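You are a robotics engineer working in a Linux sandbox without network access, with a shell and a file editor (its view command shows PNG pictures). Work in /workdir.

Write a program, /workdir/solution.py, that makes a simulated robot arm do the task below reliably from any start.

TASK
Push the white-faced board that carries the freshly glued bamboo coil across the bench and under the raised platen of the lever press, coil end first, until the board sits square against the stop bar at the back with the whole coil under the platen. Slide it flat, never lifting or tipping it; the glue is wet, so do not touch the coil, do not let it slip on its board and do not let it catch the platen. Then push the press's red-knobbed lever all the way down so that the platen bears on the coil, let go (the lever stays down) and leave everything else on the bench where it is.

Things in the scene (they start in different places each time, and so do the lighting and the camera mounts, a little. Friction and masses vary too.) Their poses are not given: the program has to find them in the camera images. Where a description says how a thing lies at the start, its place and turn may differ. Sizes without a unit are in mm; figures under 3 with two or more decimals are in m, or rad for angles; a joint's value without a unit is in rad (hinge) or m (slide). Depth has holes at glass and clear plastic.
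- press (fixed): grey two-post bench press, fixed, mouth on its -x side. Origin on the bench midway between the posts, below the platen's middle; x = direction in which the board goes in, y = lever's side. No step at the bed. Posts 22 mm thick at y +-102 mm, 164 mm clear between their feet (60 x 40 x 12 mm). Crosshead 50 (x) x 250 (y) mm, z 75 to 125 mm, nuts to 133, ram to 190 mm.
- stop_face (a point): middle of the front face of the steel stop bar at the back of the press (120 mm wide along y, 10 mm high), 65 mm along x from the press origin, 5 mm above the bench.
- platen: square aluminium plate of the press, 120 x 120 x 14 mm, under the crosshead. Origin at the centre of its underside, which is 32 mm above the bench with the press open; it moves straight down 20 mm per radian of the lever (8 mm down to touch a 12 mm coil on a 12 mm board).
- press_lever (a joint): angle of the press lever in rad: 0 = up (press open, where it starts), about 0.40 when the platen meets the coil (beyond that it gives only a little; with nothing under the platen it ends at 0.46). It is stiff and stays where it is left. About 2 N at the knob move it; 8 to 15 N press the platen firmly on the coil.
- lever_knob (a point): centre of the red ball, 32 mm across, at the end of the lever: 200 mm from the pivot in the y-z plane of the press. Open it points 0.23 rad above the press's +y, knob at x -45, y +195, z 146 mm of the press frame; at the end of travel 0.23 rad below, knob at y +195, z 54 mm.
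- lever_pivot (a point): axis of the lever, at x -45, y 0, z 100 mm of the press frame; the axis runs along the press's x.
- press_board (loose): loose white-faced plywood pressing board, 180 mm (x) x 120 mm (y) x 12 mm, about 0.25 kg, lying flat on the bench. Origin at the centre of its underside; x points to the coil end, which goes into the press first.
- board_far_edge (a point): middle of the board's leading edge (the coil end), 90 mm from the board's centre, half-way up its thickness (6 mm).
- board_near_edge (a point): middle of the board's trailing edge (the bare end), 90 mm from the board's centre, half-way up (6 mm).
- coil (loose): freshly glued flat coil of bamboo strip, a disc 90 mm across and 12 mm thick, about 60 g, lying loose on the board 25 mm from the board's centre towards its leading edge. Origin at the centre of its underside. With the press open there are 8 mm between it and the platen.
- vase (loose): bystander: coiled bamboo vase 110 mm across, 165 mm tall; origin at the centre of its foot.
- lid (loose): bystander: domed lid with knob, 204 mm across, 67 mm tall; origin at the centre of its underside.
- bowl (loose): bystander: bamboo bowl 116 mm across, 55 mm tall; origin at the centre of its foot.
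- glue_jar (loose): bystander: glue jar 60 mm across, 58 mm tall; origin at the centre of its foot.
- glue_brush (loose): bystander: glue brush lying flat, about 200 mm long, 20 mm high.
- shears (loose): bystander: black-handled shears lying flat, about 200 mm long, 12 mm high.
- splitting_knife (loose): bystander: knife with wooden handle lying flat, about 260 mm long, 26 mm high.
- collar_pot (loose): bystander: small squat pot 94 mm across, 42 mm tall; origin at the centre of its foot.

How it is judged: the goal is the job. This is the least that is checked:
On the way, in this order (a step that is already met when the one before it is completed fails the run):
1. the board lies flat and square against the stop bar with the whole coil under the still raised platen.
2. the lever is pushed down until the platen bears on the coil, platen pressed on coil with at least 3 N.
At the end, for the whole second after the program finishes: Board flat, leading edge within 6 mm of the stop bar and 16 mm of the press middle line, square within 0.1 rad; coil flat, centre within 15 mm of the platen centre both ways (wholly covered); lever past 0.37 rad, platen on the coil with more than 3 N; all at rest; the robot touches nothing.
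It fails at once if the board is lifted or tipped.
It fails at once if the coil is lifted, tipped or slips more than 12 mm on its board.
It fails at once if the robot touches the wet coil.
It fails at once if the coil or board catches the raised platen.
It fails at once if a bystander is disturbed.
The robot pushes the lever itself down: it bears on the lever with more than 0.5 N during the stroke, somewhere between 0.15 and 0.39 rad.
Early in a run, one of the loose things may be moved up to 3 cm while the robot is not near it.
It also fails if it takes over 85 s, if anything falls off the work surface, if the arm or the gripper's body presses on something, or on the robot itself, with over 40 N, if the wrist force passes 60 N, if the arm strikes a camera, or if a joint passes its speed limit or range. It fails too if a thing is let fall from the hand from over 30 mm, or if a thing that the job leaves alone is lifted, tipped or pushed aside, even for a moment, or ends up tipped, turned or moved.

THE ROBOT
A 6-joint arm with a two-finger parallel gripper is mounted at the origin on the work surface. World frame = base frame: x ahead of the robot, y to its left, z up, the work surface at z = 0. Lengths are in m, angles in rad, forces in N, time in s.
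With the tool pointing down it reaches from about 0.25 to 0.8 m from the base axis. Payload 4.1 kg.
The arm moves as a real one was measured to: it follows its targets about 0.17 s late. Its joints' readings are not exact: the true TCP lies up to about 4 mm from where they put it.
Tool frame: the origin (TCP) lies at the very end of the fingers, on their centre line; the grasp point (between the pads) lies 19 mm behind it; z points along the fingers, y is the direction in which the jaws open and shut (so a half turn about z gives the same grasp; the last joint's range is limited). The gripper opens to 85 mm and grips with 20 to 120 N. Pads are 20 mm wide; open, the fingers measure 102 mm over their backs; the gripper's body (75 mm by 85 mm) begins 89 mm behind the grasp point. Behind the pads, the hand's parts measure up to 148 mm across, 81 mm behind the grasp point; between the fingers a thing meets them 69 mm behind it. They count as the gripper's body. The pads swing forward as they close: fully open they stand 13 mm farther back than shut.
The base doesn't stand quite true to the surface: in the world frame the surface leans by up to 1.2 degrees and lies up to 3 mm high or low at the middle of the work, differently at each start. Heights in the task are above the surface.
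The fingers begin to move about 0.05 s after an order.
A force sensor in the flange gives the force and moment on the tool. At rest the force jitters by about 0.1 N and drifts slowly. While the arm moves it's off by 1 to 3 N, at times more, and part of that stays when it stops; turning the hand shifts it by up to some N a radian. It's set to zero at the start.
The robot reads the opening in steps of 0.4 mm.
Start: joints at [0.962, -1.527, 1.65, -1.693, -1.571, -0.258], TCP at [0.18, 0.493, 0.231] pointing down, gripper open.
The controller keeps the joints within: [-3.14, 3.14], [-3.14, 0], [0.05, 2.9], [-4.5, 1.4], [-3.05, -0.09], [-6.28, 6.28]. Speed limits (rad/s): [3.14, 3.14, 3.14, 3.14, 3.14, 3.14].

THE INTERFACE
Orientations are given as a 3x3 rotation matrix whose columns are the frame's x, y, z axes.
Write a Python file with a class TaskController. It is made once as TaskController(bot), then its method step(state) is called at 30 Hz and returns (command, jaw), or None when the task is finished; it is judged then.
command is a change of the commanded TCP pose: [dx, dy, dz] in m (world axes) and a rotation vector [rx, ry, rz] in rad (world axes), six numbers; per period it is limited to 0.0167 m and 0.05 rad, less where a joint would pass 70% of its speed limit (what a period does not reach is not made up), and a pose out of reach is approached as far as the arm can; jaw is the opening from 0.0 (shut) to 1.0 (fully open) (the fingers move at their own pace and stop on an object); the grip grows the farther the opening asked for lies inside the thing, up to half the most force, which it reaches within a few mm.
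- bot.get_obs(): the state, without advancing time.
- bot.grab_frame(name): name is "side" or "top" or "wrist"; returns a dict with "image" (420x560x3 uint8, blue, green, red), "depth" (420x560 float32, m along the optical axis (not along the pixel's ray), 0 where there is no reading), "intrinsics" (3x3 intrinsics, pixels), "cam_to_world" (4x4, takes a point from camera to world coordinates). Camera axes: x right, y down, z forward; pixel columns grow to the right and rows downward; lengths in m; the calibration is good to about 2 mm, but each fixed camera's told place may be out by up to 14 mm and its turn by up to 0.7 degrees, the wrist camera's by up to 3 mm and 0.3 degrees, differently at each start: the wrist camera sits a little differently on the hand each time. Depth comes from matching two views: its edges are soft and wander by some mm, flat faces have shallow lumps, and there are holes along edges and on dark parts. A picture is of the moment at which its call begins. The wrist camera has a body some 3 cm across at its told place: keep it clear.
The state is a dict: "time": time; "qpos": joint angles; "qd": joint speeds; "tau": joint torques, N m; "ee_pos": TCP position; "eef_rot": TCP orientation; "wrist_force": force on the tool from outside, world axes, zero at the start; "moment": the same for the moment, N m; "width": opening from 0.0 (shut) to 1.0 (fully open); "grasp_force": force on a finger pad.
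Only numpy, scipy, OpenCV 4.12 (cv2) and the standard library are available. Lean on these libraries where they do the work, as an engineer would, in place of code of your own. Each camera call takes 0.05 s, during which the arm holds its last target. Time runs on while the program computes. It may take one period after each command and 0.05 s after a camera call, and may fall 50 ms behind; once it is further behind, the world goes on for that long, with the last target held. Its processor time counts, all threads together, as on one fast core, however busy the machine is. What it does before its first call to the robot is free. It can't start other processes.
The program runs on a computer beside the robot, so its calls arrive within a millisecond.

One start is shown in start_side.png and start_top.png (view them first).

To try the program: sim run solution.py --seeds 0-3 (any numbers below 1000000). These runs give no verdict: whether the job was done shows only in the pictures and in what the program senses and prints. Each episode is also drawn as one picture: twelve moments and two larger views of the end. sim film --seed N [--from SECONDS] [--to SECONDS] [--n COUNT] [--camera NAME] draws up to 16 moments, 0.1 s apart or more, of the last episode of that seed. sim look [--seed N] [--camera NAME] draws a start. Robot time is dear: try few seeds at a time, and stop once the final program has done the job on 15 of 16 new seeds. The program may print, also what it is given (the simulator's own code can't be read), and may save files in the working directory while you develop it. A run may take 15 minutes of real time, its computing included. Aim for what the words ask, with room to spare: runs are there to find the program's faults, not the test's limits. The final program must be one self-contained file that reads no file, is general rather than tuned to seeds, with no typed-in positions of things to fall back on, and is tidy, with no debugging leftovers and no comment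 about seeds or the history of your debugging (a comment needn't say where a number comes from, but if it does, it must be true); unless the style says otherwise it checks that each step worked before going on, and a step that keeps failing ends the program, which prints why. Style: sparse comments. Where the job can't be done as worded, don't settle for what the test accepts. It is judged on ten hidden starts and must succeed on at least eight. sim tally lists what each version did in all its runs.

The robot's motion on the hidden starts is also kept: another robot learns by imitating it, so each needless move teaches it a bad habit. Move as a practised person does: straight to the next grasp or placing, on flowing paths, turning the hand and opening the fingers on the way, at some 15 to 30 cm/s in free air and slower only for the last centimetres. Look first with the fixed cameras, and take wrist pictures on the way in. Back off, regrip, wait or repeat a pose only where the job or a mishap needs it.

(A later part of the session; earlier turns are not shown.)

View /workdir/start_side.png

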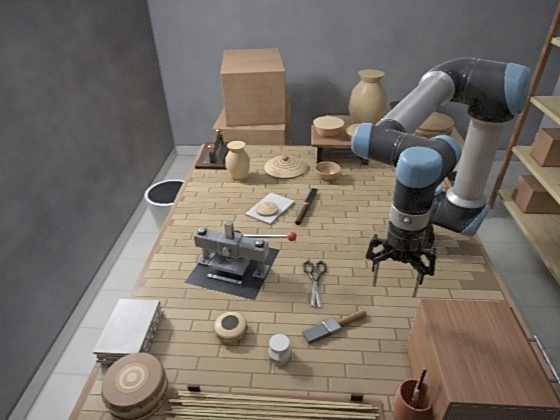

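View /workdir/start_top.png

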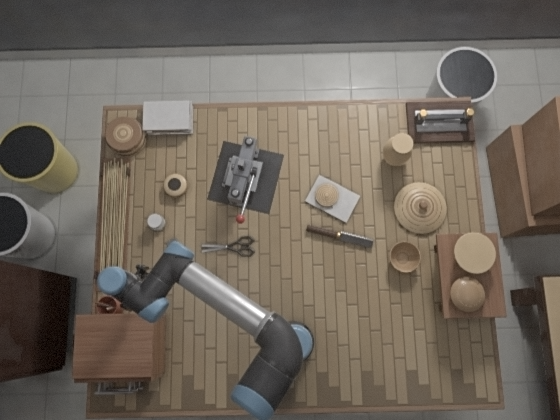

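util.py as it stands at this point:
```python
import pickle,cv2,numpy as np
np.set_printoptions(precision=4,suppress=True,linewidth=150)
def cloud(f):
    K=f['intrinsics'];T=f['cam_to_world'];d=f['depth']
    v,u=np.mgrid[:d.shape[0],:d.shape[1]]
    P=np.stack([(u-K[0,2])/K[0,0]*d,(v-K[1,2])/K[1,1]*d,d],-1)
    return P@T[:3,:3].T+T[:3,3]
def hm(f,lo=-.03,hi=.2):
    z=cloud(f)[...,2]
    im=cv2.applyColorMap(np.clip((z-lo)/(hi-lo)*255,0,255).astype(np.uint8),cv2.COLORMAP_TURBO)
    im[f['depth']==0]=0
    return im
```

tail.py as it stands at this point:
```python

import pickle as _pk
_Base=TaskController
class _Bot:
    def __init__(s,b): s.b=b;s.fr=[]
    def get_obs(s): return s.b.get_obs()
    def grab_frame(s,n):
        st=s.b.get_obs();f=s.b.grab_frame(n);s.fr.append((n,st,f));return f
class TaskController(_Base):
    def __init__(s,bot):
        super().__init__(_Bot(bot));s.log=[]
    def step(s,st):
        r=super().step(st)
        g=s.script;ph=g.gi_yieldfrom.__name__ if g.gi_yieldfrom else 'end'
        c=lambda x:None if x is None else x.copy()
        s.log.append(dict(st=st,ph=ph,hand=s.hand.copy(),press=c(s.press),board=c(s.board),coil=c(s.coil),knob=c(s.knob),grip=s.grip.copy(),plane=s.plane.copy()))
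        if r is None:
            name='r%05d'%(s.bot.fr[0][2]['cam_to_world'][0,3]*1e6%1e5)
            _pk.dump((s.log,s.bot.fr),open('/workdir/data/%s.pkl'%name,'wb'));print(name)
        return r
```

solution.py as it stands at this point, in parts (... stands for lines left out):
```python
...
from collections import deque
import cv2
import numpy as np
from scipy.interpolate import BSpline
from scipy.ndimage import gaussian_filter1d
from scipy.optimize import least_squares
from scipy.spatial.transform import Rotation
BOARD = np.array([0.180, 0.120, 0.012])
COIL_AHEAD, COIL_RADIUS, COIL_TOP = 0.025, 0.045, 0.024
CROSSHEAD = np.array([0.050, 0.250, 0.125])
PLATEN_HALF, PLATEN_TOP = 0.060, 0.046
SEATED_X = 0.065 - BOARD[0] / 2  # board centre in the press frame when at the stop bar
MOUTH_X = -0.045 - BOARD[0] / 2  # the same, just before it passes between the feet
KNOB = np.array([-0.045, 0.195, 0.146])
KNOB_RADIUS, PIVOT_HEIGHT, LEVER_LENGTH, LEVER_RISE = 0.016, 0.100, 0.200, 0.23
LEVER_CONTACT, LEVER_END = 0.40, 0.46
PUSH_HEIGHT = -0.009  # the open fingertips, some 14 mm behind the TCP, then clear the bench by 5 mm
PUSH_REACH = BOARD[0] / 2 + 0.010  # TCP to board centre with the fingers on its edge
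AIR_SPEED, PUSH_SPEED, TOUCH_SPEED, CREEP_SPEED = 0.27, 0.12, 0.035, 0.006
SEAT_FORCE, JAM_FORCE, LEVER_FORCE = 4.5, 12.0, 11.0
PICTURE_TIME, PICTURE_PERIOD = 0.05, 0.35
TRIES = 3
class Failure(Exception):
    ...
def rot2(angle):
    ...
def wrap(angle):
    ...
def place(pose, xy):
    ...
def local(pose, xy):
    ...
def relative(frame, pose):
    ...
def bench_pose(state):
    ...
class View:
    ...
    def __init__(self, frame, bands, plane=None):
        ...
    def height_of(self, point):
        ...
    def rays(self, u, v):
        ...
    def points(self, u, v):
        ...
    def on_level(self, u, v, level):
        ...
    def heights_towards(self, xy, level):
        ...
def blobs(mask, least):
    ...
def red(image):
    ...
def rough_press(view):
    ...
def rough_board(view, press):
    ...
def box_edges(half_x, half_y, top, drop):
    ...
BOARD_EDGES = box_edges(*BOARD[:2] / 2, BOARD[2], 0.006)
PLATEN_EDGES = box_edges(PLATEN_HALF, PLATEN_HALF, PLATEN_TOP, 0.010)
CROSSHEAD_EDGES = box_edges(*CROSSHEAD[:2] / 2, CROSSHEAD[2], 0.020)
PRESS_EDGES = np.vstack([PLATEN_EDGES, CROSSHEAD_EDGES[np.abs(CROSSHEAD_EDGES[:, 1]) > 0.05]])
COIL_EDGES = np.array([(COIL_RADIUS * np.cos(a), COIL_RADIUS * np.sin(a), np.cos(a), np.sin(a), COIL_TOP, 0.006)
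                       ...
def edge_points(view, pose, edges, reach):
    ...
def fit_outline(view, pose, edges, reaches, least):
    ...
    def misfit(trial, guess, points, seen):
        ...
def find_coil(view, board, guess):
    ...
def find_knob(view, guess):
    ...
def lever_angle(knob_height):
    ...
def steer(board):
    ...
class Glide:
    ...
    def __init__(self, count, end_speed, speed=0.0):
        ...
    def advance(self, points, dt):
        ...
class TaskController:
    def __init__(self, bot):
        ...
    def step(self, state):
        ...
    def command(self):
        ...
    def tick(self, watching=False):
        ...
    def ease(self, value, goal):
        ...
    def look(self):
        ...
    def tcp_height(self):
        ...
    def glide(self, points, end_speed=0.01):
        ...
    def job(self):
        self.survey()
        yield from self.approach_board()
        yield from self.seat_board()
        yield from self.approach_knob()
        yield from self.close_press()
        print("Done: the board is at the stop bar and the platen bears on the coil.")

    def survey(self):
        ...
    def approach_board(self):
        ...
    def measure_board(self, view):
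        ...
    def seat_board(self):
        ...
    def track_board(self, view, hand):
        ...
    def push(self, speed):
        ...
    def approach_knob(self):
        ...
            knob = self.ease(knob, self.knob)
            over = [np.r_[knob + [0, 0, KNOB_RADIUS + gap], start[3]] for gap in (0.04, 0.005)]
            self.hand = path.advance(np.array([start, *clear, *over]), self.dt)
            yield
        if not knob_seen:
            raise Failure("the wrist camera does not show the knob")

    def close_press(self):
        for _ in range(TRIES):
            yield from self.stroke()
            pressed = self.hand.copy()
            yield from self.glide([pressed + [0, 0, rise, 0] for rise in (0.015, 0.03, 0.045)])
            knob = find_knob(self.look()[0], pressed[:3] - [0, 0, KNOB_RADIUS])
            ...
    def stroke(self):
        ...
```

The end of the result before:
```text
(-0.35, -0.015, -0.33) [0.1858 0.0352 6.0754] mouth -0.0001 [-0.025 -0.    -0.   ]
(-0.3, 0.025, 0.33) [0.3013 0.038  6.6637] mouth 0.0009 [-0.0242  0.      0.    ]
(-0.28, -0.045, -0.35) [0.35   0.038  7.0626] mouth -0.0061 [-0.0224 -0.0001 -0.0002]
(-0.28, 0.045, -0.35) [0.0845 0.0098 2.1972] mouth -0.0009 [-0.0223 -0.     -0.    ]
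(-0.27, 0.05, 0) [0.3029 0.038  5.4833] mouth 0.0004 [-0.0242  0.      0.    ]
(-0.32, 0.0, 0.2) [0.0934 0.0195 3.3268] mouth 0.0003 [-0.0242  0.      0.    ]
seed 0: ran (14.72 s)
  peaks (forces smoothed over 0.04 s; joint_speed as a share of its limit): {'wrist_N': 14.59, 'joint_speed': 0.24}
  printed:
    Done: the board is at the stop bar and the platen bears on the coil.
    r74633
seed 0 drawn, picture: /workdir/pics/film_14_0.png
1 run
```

View /workdir/pics/film_14_0.png

```bash
cd /workdir; cat > an.py <<'E'
from util import *
from solution import *
import sys
log,fr=pickle.load(open('data/%s.pkl'%sys.argv[1],'rb'))
k=int(sys.argv[2]) if len(sys.argv)>2 else 4
press=log[-1]['press']
for i,(a,b) in enumerate(zip(log[:-1],log[1:])):
    st=a['st'];p=st['ee_pos'];h=p[2]-a['plane']@[p[0],p[1],1]
    F=st['wrist_force']
    if i%k==0 or np.linalg.norm(F)>5:
        print('%.2f %s'%(st['time'],a['ph'][:10]),relative(press,bench_pose(st)),'h %.4f v %.3f'%(h,np.linalg.norm(b['st']['ee_pos']-p)/(b['st']['time']-st['time'])),'F',np.r_[F[:2]@rot2(press[2]),F[2]].round(1),'grip',a['grip'],'B',relative(a['press'],a['board']),'w %.2f'%st['width'],'ang %.3f'%lever_angle(h-.016) if a['ph']=='close_press' else '')
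print(log[-1]['coil'],log[-1]['knob'],press)
ims=[cv2.putText(f['image'].copy(),'%.1f'%st['time'],(5,30),0,1,(0,0,255),2) for n,st,f in fr if n=='wrist']
ims=[cv2.resize(i,None,fx=.7,fy=.7,interpolation=cv2.INTER_AREA) for i in ims]
while len(ims)%5: ims.append(ims[0]*0)
cv2.imwrite('a.png',np.vstack([np.hstack(ims[i:i+5]) for i in range(0,len(ims),5)]))
E
python3 an.py r74633
```

View /workdir/a.png

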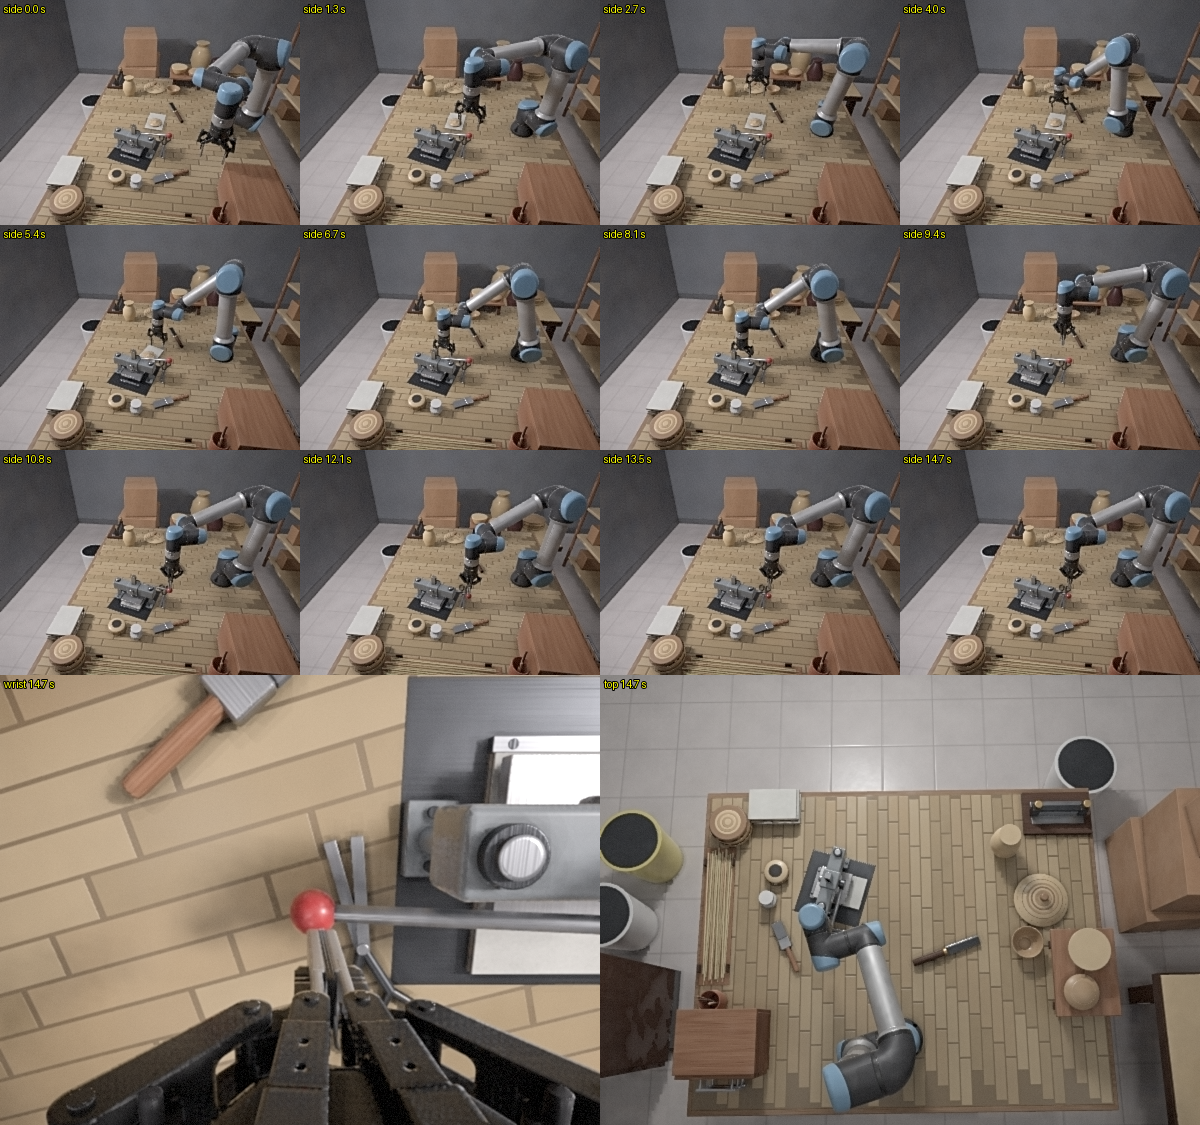

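```text
0.00 approach_b [ 0.1342  0.4308 -0.0734] h 0.2311 v 0.000 F [0. 0. 0.] grip [0.1 0. ] B [-0.305   0.0245  0.1682] w 1.00 
0.18 approach_b [ 0.1339  0.4296 -0.0728] h 0.2313 v 0.037 F [0.6 1.  0.3] grip [0.1 0. ] B [-0.305   0.0245  0.1682] w 1.00 
0.32 approach_b [ 0.1315  0.4213 -0.0691] h 0.2321 v 0.115 F [0.3 1.5 0.3] grip [0.1 0. ] B [-0.305   0.0245  0.1682] w 1.00 
0.45 approach_b [ 0.1257  0.4025 -0.0612] h 0.2340 v 0.204 F [0.5 1.2 0.4] grip [0.1 0. ] B [-0.305   0.0245  0.1682] w 1.00 
0.58 approach_b [ 0.1161  0.3739 -0.0495] h 0.2368 v 0.254 F [ 0.2  2.4 -0.8] grip [0.1 0. ] B [-0.305   0.0245  0.1682] w 1.00 
0.72 approach_b [ 0.1038  0.3416 -0.036 ] h 0.2398 v 0.267 F [-0.1  1.4 -0.3] grip [0.1 0. ] B [-0.305   0.0245  0.1682] w 1.00 
0.85 approach_b [ 0.0894  0.309  -0.0218] h 0.2427 v 0.270 F [-0.4  0.5  0.1] grip [0.1 0. ] B [-0.305   0.0245  0.1682] w 1.00 
0.98 approach_b [ 0.0732  0.277  -0.0072] h 0.2453 v 0.269 F [-0.2  1.4 -0.8] grip [0.1 0. ] B [-0.305   0.0245  0.1682] w 1.00 
1.12 approach_b [0.0551 0.246  0.0074] h 0.2476 v 0.270 F [ 0.7  2.  -0.2] grip [0.1 0. ] B [-0.305   0.0245  0.1682] w 1.00 
1.30 approach_b [0.0266 0.2054 0.0274] h 0.2473 v 0.257 F [ 0.6  2.9 -0.5] grip [0.1 0. ] B [-0.305   0.0245  0.1682] w 1.00 
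1.43 approach_b [0.0037 0.1783 0.0422] h 0.2489 v 0.272 F [-0.3  1.1 -0.1] grip [0.1 0. ] B [-0.305   0.0245  0.1682] w 1.00 
1.57 approach_b [-0.0219  0.1527  0.0564] h 0.2503 v 0.282 F [0.3 2.2 0.1] grip [0.1 0. ] B [-0.3035  0.0215  0.1542] w 1.00 
1.75 approach_b [-0.0602  0.1218  0.0752] h 0.2507 v 0.271 F [ 1.1  1.9 -0.4] grip [0.1 0. ] B [-0.3035  0.0215  0.1542] w 1.00 
1.88 approach_b [-0.0906  0.1022  0.0882] h 0.2497 v 0.271 F [ 0.2  1.4 -0.1] grip [0.1 0. ] B [-0.3035  0.0215  0.1542] w 1.00 
2.07 approach_b [-0.1348  0.0796  0.1044] h 0.2465 v 0.257 F [ 0.4  2.1 -0.3] grip [0.1 0. ] B [-0.3029  0.0223  0.1532] w 1.00 
2.20 approach_b [-0.1675  0.0661  0.1154] h 0.2432 v 0.273 F [-0.2  3.1  0.2] grip [0.1 0. ] B [-0.3029  0.0223  0.1532] w 1.00 
2.33 approach_b [-0.2013  0.054   0.125 ] h 0.2386 v 0.270 F [1.3 2.2 0.1] grip [0.1 0. ] B [-0.3029  0.0223  0.1532] w 1.00 
2.52 approach_b [-0.2475  0.0394  0.1368] h 0.2300 v 0.266 F [0.  2.8 0.2] grip [0.1 0. ] B [-0.3023  0.0234  0.1631] w 1.00 
2.65 approach_b [-0.281   0.0301  0.1469] h 0.2216 v 0.271 F [0.  2.1 0.3] grip [0.1 0. ] B [-0.3023  0.0234  0.1631] w 1.00 
2.83 approach_b [-0.3271  0.0187  0.1567] h 0.2054 v 0.248 F [-1.1  2.  -0.5] grip [0.1 0. ] B [-0.3029  0.0229  0.164 ] w 1.00 
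2.97 approach_b [-0.3575  0.0121  0.1607] h 0.1900 v 0.274 F [0.3 2.3 1.2] grip [0.1 0. ] B [-0.3029  0.0229  0.164 ] w 1.00 
3.10 approach_b [-0.3855  0.0068  0.1624] h 0.1681 v 0.269 F [0.3 2.1 1.2] grip [0.1 0. ] B [-0.3029  0.0229  0.164 ] w 1.00 
3.28 approach_b [-0.4114  0.0023  0.163 ] h 0.1277 v 0.262 F [-1.   2.1  1.1] grip [0.1 0. ] B [-0.3028  0.0233  0.1628] w 1.00 
3.42 approach_b [-0.4192  0.0011  0.1629] h 0.0932 v 0.267 F [-1.3  3.1  0.8] grip [0.1 0. ] B [-0.3028  0.0233  0.1628] w 1.00 
3.55 approach_b [-0.421   0.0011  0.1628] h 0.0588 v 0.237 F [-1.1  2.1 -0.5] grip [0.1 0. ] B [-0.3024  0.0238  0.1635] w 1.00 
3.73 approach_b [-0.4194  0.0019  0.1628] h 0.0210 v 0.154 F [-0.5  2.5 -0.3] grip [0.1 0. ] B [-0.3024  0.0238  0.1635] w 1.00 
3.87 approach_b [-0.4162  0.0029  0.163 ] h 0.0038 v 0.094 F [-0.6  2.4 -0.4] grip [0.1 0. ] B [-0.3024  0.0238  0.1635] w 1.00 
4.00 seat_board [-0.4114  0.0039  0.1631] h -0.0052 v 0.053 F [-0.4  3.2 -0.1] grip [0.1 0. ] B [-0.3024  0.0238  0.1635] w 1.00 
4.13 seat_board [-0.4064  0.0047  0.1633] h -0.0082 v 0.037 F [-1.6  2.   0.2] grip [0.1 0. ] B [-0.3024  0.0238  0.1635] w 1.00 
4.27 seat_board [-0.4017  0.0058  0.1606] h -0.0088 v 0.036 F [-1.1  2.   0.1] grip [0.1 0. ] B [-0.3024  0.0238  0.1635] w 1.00 
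4.40 seat_board [-0.3973  0.008   0.1482] h -0.0090 v 0.040 F [-1.5  2.6  0.1] grip [0.1 0. ] B [-0.3024  0.0238  0.1635] w 1.00 
4.58 seat_board [-0.3889  0.0139  0.1065] h -0.0091 v 0.070 F [-0.9  1.6  0.2] grip [ 0.0972 -0.0007] B [-0.2966  0.0243  0.1276] w 1.00 
4.72 seat_board [-0.3789  0.0202  0.0593] h -0.0091 v 0.113 F [-1.7  1.3 -0.4] grip [ 0.0972 -0.0007] B [-0.2966  0.0243  0.1276] w 1.00 
4.85 seat_board [-0.3647  0.027   0.0032] h -0.0091 v 0.124 F [-1.7  0.6 -0.9] grip [ 0.0972 -0.0007] B [-0.2966  0.0243  0.1276] w 1.00 
5.03 seat_board [-0.3428  0.0335 -0.0645] h -0.0090 v 0.116 F [-1.6 -0.1 -0.1] grip [ 0.0972 -0.0007] B [-0.2593  0.0288 -0.0229] w 1.00 
5.17 seat_board [-0.3269  0.0357 -0.101 ] h -0.0090 v 0.122 F [-2.2  0.3 -0.8] grip [ 0.0972 -0.0007] B [-0.2593  0.0288 -0.0229] w 1.00 
5.30 seat_board [-0.3108  0.0357 -0.1256] h -0.0091 v 0.125 F [-0.7 -0.7 -1. ] grip [ 0.0973 -0.0008] B [-0.2139  0.0248 -0.1242] w 1.00 
5.48 seat_board [-0.2892  0.0327 -0.1398] h -0.0091 v 0.121 F [-1.3 -0.1 -0.6] grip [ 0.0973 -0.0008] B [-0.2139  0.0248 -0.1242] w 1.00 
5.62 seat_board [-0.2736  0.0283 -0.135 ] h -0.0090 v 0.123 F [-0.7  0.4 -0.2] grip [ 0.0973 -0.0008] B [-0.2139  0.0248 -0.1242] w 1.00 
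5.80 seat_board [-0.2524  0.0198 -0.1081] h -0.0089 v 0.120 F [-1.3  0.2 -0.1] grip [ 0.0974 -0.0008] B [-0.169   0.0144 -0.1261] w 1.00 
5.93 seat_board [-0.2373  0.0123 -0.0747] h -0.0089 v 0.131 F [-0.4 -0.1  0.3] grip [ 0.0974 -0.0008] B [-0.169   0.0144 -0.1261] w 1.00 
6.07 seat_board [-0.2216  0.0047 -0.0361] h -0.0089 v 0.127 F [-0.5  0.6  0.4] grip [ 0.0974 -0.0008] B [-0.169   0.0144 -0.1261] w 1.00 
6.25 seat_board [-0.1999 -0.0008 -0.007 ] h -0.0090 v 0.120 F [-1.6  1.3  0.7] grip [ 0.0976 -0.0008] B [-0.1198  0.0017 -0.0268] w 1.00 
6.38 seat_board [-0.1838 -0.0018 -0.0017] h -0.0090 v 0.120 F [-1.3  0.9 -0.1] grip [ 0.0976 -0.0008] B [-0.1198  0.0017 -0.0268] w 1.00 
6.57 seat_board [-0.1619 -0.0021 -0.0002] h -0.0090 v 0.100 F [-0.7  1.3 -0.6] grip [ 0.0974 -0.0007] B [-0.074  -0.0007  0.0004] w 1.00 
6.70 seat_board [-0.1494 -0.0021 -0.    ] h -0.0090 v 0.079 F [-0.4  0.2  0.2] grip [ 0.0974 -0.0007] B [-0.074  -0.0007  0.0004] w 1.00 
6.83 seat_board [-0.1404 -0.002   0.0001] h -0.0090 v 0.052 F [-0.8  0.9 -0.4] grip [ 0.0974 -0.0007] B [-0.074  -0.0007  0.0004] w 1.00 
7.02 seat_board [-0.1327 -0.002  -0.0001] h -0.0090 v 0.030 F [-1.   1.  -0.6] grip [ 0.0974 -0.0008] B [-0.0413 -0.0014  0.004 ] w 1.00 
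7.15 seat_board [-0.1291 -0.0019 -0.0003] h -0.0090 v 0.020 F [-0.7  1.  -0.2] grip [ 0.0974 -0.0008] B [-0.0413 -0.0014  0.004 ] w 1.00 
7.33 seat_board [-0.1261 -0.0018 -0.0006] h -0.0090 v 0.010 F [-1.   0.8 -0.7] grip [ 0.0975 -0.0006] B [-0.0297 -0.0024 -0.0008] w 1.00 
7.47 seat_board [-0.1249 -0.0017 -0.0007] h -0.0090 v 0.008 F [-1.2  0.6 -0.6] grip [ 0.0975 -0.0006] B [-0.0297 -0.0024 -0.0008] w 1.00 
7.60 seat_board [-0.124  -0.0016 -0.0009] h -0.0090 v 0.007 F [-0.9  0.6 -0.6] grip [ 0.0975 -0.0006] B [-0.0297 -0.0024 -0.0008] w 1.00 
7.73 seat_board [-0.1231 -0.0015 -0.001 ] h -0.0090 v 0.006 F [-0.5  0.6 -0.5] grip [ 0.0975 -0.0006] B [-0.0297 -0.0024 -0.0008] w 1.00 
7.87 seat_board [-0.1223 -0.0014 -0.001 ] h -0.0090 v 0.006 F [-0.8  0.5 -0.4] grip [ 0.0975 -0.0006] B [-0.0297 -0.0024 -0.0008] w 1.00 
8.00 seat_board [-0.1216 -0.0014 -0.0012] h -0.0090 v 0.002 F [-2.9  0.4 -0.2] grip [ 0.0975 -0.0006] B [-0.0297 -0.0024 -0.0008] w 1.00 
8.07 seat_board [-0.1215 -0.0014 -0.0013] h -0.0090 v 0.002 F [-5.8  0.6  0.7] grip [ 0.0975 -0.0006] B [-0.0297 -0.0024 -0.0008] w 1.00 
8.10 approach_k [-0.1214 -0.0014 -0.0013] h -0.0091 v 0.003 F [-7.   0.6  1.3] grip [ 0.0973 -0.0007] B [-0.0242 -0.0025 -0.0033] w 1.00 
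8.18 approach_k [-0.1217 -0.0015 -0.0013] h -0.0090 v 0.005 F [-2.6  0.3 -0. ] grip [ 0.0973 -0.0007] B [-0.0242 -0.0025 -0.0033] w 1.00 
8.32 approach_k [-0.1249 -0.0012 -0.0011] h -0.0079 v 0.060 F [ 0.3  0.9 -0.4] grip [ 0.0973 -0.0007] B [-0.0242 -0.0025 -0.0033] w 1.00 
8.45 approach_k [-0.131   0.     -0.0012] h 0.0016 v 0.139 F [-0.   1.  -0.9] grip [ 0.0973 -0.0007] B [-0.0242 -0.0025 -0.0033] w 1.00 
8.58 approach_k [-0.1349  0.0051 -0.0015] h 0.0237 v 0.225 F [-0.1  0.2 -1.7] grip [ 0.0973 -0.0007] B [-0.0242 -0.0025 -0.0033] w 1.00 
8.72 approach_k [-0.1359  0.0165 -0.0014] h 0.0537 v 0.260 F [-0.4 -0.1  0.3] grip [ 0.0973 -0.0007] B [-0.0242 -0.0025 -0.0033] w 0.93 
8.85 approach_k [-0.1351  0.0332 -0.0013] h 0.0846 v 0.269 F [ 0.   1.2 -1.1] grip [ 0.0973 -0.0007] B [-0.0242 -0.0025 -0.0033] w 0.70 
8.98 approach_k [-0.1327  0.0531 -0.0013] h 0.1142 v 0.270 F [-0.6  0.8  0.6] grip [ 0.0973 -0.0007] B [-0.0242 -0.0025 -0.0033] w 0.46 
9.12 approach_k [-0.1282  0.0755 -0.0013] h 0.1419 v 0.271 F [-1.   0.8  0.5] grip [ 0.0973 -0.0007] B [-0.0242 -0.0025 -0.0033] w 0.23 
9.30 approach_k [-0.1172  0.1095 -0.0013] h 0.1758 v 0.267 F [-1.   0.3 -0.7] grip [ 0.0973 -0.0007] B [-0.0242 -0.0025 -0.0033] w 0.00 
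9.43 approach_k [-0.1039  0.1363 -0.0015] h 0.1950 v 0.266 F [-0.1  0.7  1.1] grip [ 0.0973 -0.0007] B [-0.0242 -0.0025 -0.0033] w 0.00 
9.57 approach_k [-0.085   0.1622 -0.0013] h 0.2062 v 0.231 F [-0.6  0.7  1.3] grip [ 0.0973 -0.0007] B [-0.0242 -0.0025 -0.0033] w 0.00 
9.70 approach_k [-0.0649  0.1805 -0.0008] h 0.2030 v 0.167 F [0.4 1.3 0.7] grip [ 0.0973 -0.0007] B [-0.0242 -0.0025 -0.0033] w 0.00 
9.83 approach_k [-0.0529  0.189  -0.0006] h 0.1904 v 0.115 F [0.5 1.1 0.6] grip [ 0.0973 -0.0007] B [-0.0242 -0.0025 -0.0033] w 0.00 
9.97 approach_k [-0.0482  0.1918 -0.0008] h 0.1783 v 0.076 F [-0.2  1.8 -0.4] grip [ 0.0973 -0.0007] B [-0.0242 -0.0025 -0.0033] w 0.00 
10.10 close_pres [-0.0468  0.1926 -0.001 ] h 0.1700 v 0.044 F [0.2 0.7 0.6] grip [ 0.0973 -0.0007] B [-0.0242 -0.0025 -0.0033] w 0.00 ang -0.043
10.23 close_pres [-0.0465  0.1925 -0.0011] h 0.1646 v 0.037 F [-0.1  1.2  0.4] grip [ 0.0973 -0.0007] B [-0.0242 -0.0025 -0.0033] w 0.00 ang -0.016
10.37 close_pres [-0.0464  0.1928 -0.0012] h 0.1598 v 0.037 F [-0.4  1.   0.6] grip [ 0.0973 -0.0007] B [-0.0242 -0.0025 -0.0033] w 0.00 ang 0.009
10.50 close_pres [-0.0463  0.1938 -0.0011] h 0.1539 v 0.062 F [-0.2  3.1  3.8] grip [ 0.0973 -0.0007] B [-0.0242 -0.0025 -0.0033] w 0.00 ang 0.039
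10.63 close_pres [-0.0462  0.1952 -0.001 ] h 0.1439 v 0.097 F [-0.6  2.3  3.4] grip [ 0.0973 -0.0007] B [-0.0242 -0.0025 -0.0033] w 0.00 ang 0.090
10.77 close_pres [-0.0462  0.1967 -0.001 ] h 0.1298 v 0.113 F [-0.3  3.4  3.1] grip [ 0.0973 -0.0007] B [-0.0242 -0.0025 -0.0033] w 0.00 ang 0.161
10.90 close_pres [-0.0462  0.1975 -0.001 ] h 0.1153 v 0.097 F [0.2 2.2 2.2] grip [ 0.0973 -0.0007] B [-0.0242 -0.0025 -0.0033] w 0.00 ang 0.233
11.03 close_pres [-0.0463  0.1973 -0.0011] h 0.1038 v 0.069 F [-0.2  2.5  2.3] grip [ 0.0973 -0.0007] B [-0.0242 -0.0025 -0.0033] w 0.00 ang 0.291
11.17 close_pres [-0.0463  0.1969 -0.001 ] h 0.0958 v 0.047 F [0.1 3.3 1.8] grip [ 0.0973 -0.0007] B [-0.0242 -0.0025 -0.0033] w 0.00 ang 0.331
11.30 close_pres [-0.0463  0.1963 -0.001 ] h 0.0904 v 0.030 F [-0.1  2.8  2.3] grip [ 0.0973 -0.0007] B [-0.0242 -0.0025 -0.0033] w 0.00 ang 0.358
11.43 close_pres [-0.0463  0.1958 -0.001 ] h 0.0869 v 0.020 F [0.4 2.4 1.8] grip [ 0.0973 -0.0007] B [-0.0242 -0.0025 -0.0033] w 0.00 ang 0.376
11.57 close_pres [-0.0463  0.1954 -0.001 ] h 0.0846 v 0.014 F [0.3 2.6 2.1] grip [ 0.0973 -0.0007] B [-0.0242 -0.0025 -0.0033] w 0.00 ang 0.388
11.70 close_pres [-0.0463  0.1951 -0.001 ] h 0.0831 v 0.009 F [-0.   2.5  2. ] grip [ 0.0973 -0.0007] B [-0.0242 -0.0025 -0.0033] w 0.00 ang 0.395
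11.83 close_pres [-0.0463  0.195  -0.0011] h 0.0820 v 0.007 F [0.  2.4 2. ] grip [ 0.0973 -0.0007] B [-0.0242 -0.0025 -0.0033] w 0.00 ang 0.401
11.97 close_pres [-0.0463  0.1948 -0.001 ] h 0.0812 v 0.006 F [0.3 2.3 1.9] grip [ 0.0973 -0.0007] B [-0.0242 -0.0025 -0.0033] w 0.00 ang 0.405
12.10 close_pres [-0.0463  0.1947 -0.001 ] h 0.0804 v 0.006 F [-0.1  2.3  1.9] grip [ 0.0973 -0.0007] B [-0.0242 -0.0025 -0.0033] w 0.00 ang 0.409
12.23 close_pres [-0.0463  0.1945 -0.001 ] h 0.0796 v 0.006 F [-0.1  3.4  4.4] grip [ 0.0973 -0.0007] B [-0.0242 -0.0025 -0.0033] w 0.00 ang 0.413
12.27 close_pres [-0.0463  0.1945 -0.001 ] h 0.0794 v 0.005 F [-0.8  4.1  5.3] grip [ 0.0973 -0.0007] B [-0.0242 -0.0025 -0.0033] w 0.00 ang 0.414
12.30 close_pres [-0.0463  0.1945 -0.001 ] h 0.0793 v 0.006 F [-0.6  4.7  6.1] grip [ 0.0973 -0.0007] B [-0.0242 -0.0025 -0.0033] w 0.00 ang 0.415
12.33 close_pres [-0.0463  0.1944 -0.001 ] h 0.0791 v 0.005 F [-0.7  4.9  7.6] grip [ 0.0973 -0.0007] B [-0.0242 -0.0025 -0.0033] w 0.00 ang 0.416
12.37 close_pres [-0.0463  0.1944 -0.001 ] h 0.0789 v 0.005 F [-1.1  5.3  8.3] grip [ 0.0973 -0.0007] B [-0.0242 -0.0025 -0.0033] w 0.00 ang 0.416
12.40 close_pres [-0.0462  0.1944 -0.0009] h 0.0788 v 0.005 F [-1.5  6.2  9.3] grip [ 0.0973 -0.0007] B [-0.0242 -0.0025 -0.0033] w 0.00 ang 0.417
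12.43 close_pres [-0.0462  0.1943 -0.0009] h 0.0786 v 0.005 F [-1.6  6.7 10.3] grip [ 0.0973 -0.0007] B [-0.0242 -0.0025 -0.0033] w 0.00 ang 0.418
12.47 close_pres [-0.0462  0.1943 -0.0009] h 0.0784 v 0.005 F [-1.8  7.1 11.3] grip [ 0.0973 -0.0007] B [-0.0242 -0.0025 -0.0033] w 0.00 ang 0.419
12.50 close_pres [-0.0462  0.1943 -0.0009] h 0.0783 v 0.005 F [-2.1  7.1 12.4] grip [ 0.0973 -0.0007] B [-0.0242 -0.0025 -0.0033] w 0.00 ang 0.420
12.53 close_pres [-0.0462  0.1942 -0.0009] h 0.0781 v 0.003 F [-2.2  7.8 13.3] grip [ 0.0973 -0.0007] B [-0.0242 -0.0025 -0.0033] w 0.00 ang 0.421
12.57 close_pres [-0.0462  0.1942 -0.0009] h 0.0780 v 0.002 F [-2.4  7.9 13.5] grip [ 0.0973 -0.0007] B [-0.0242 -0.0025 -0.0033] w 0.00 ang 0.421
12.60 close_pres [-0.0462  0.1943 -0.0009] h 0.0781 v 0.009 F [-1.9  6.9 11. ] grip [ 0.0973 -0.0007] B [-0.0242 -0.0025 -0.0033] w 0.00 ang 0.421
12.63 close_pres [-0.0463  0.1943 -0.0009] h 0.0784 v 0.022 F [-0.6  5.9  6.4] grip [ 0.0973 -0.0007] B [-0.0242 -0.0025 -0.0033] w 0.00 ang 0.419
12.77 close_pres [-0.0465  0.1941 -0.0011] h 0.0849 v 0.089 F [ 0.1  1.  -0.7] grip [ 0.0973 -0.0007] B [-0.0242 -0.0025 -0.0033] w 0.00 ang 0.386
12.90 close_pres [-0.0463  0.1939 -0.0012] h 0.0972 v 0.087 F [-0.   1.  -0.4] grip [ 0.0973 -0.0007] B [-0.0242 -0.0025 -0.0033] w 0.00 ang 0.324
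13.03 close_pres [-0.0463  0.1938 -0.0011] h 0.1074 v 0.059 F [-0.1  0.7  0. ] grip [ 0.0973 -0.0007] B [-0.0242 -0.0025 -0.0033] w 0.00 ang 0.273
13.17 close_pres [-0.0463  0.1939 -0.0011] h 0.1142 v 0.038 F [0.  1.2 0.1] grip [ 0.0973 -0.0007] B [-0.0242 -0.0025 -0.0033] w 0.00 ang 0.239
13.30 close_pres [-0.0464  0.1939 -0.0011] h 0.1184 v 0.023 F [-0.4  0.7 -0.8] grip [ 0.0973 -0.0007] B [-0.0242 -0.0025 -0.0033] w 0.00 ang 0.218
[0.0245 0.0018] [0.3599 0.2541 0.1449] [0.5579 0.2459 1.2934]
```

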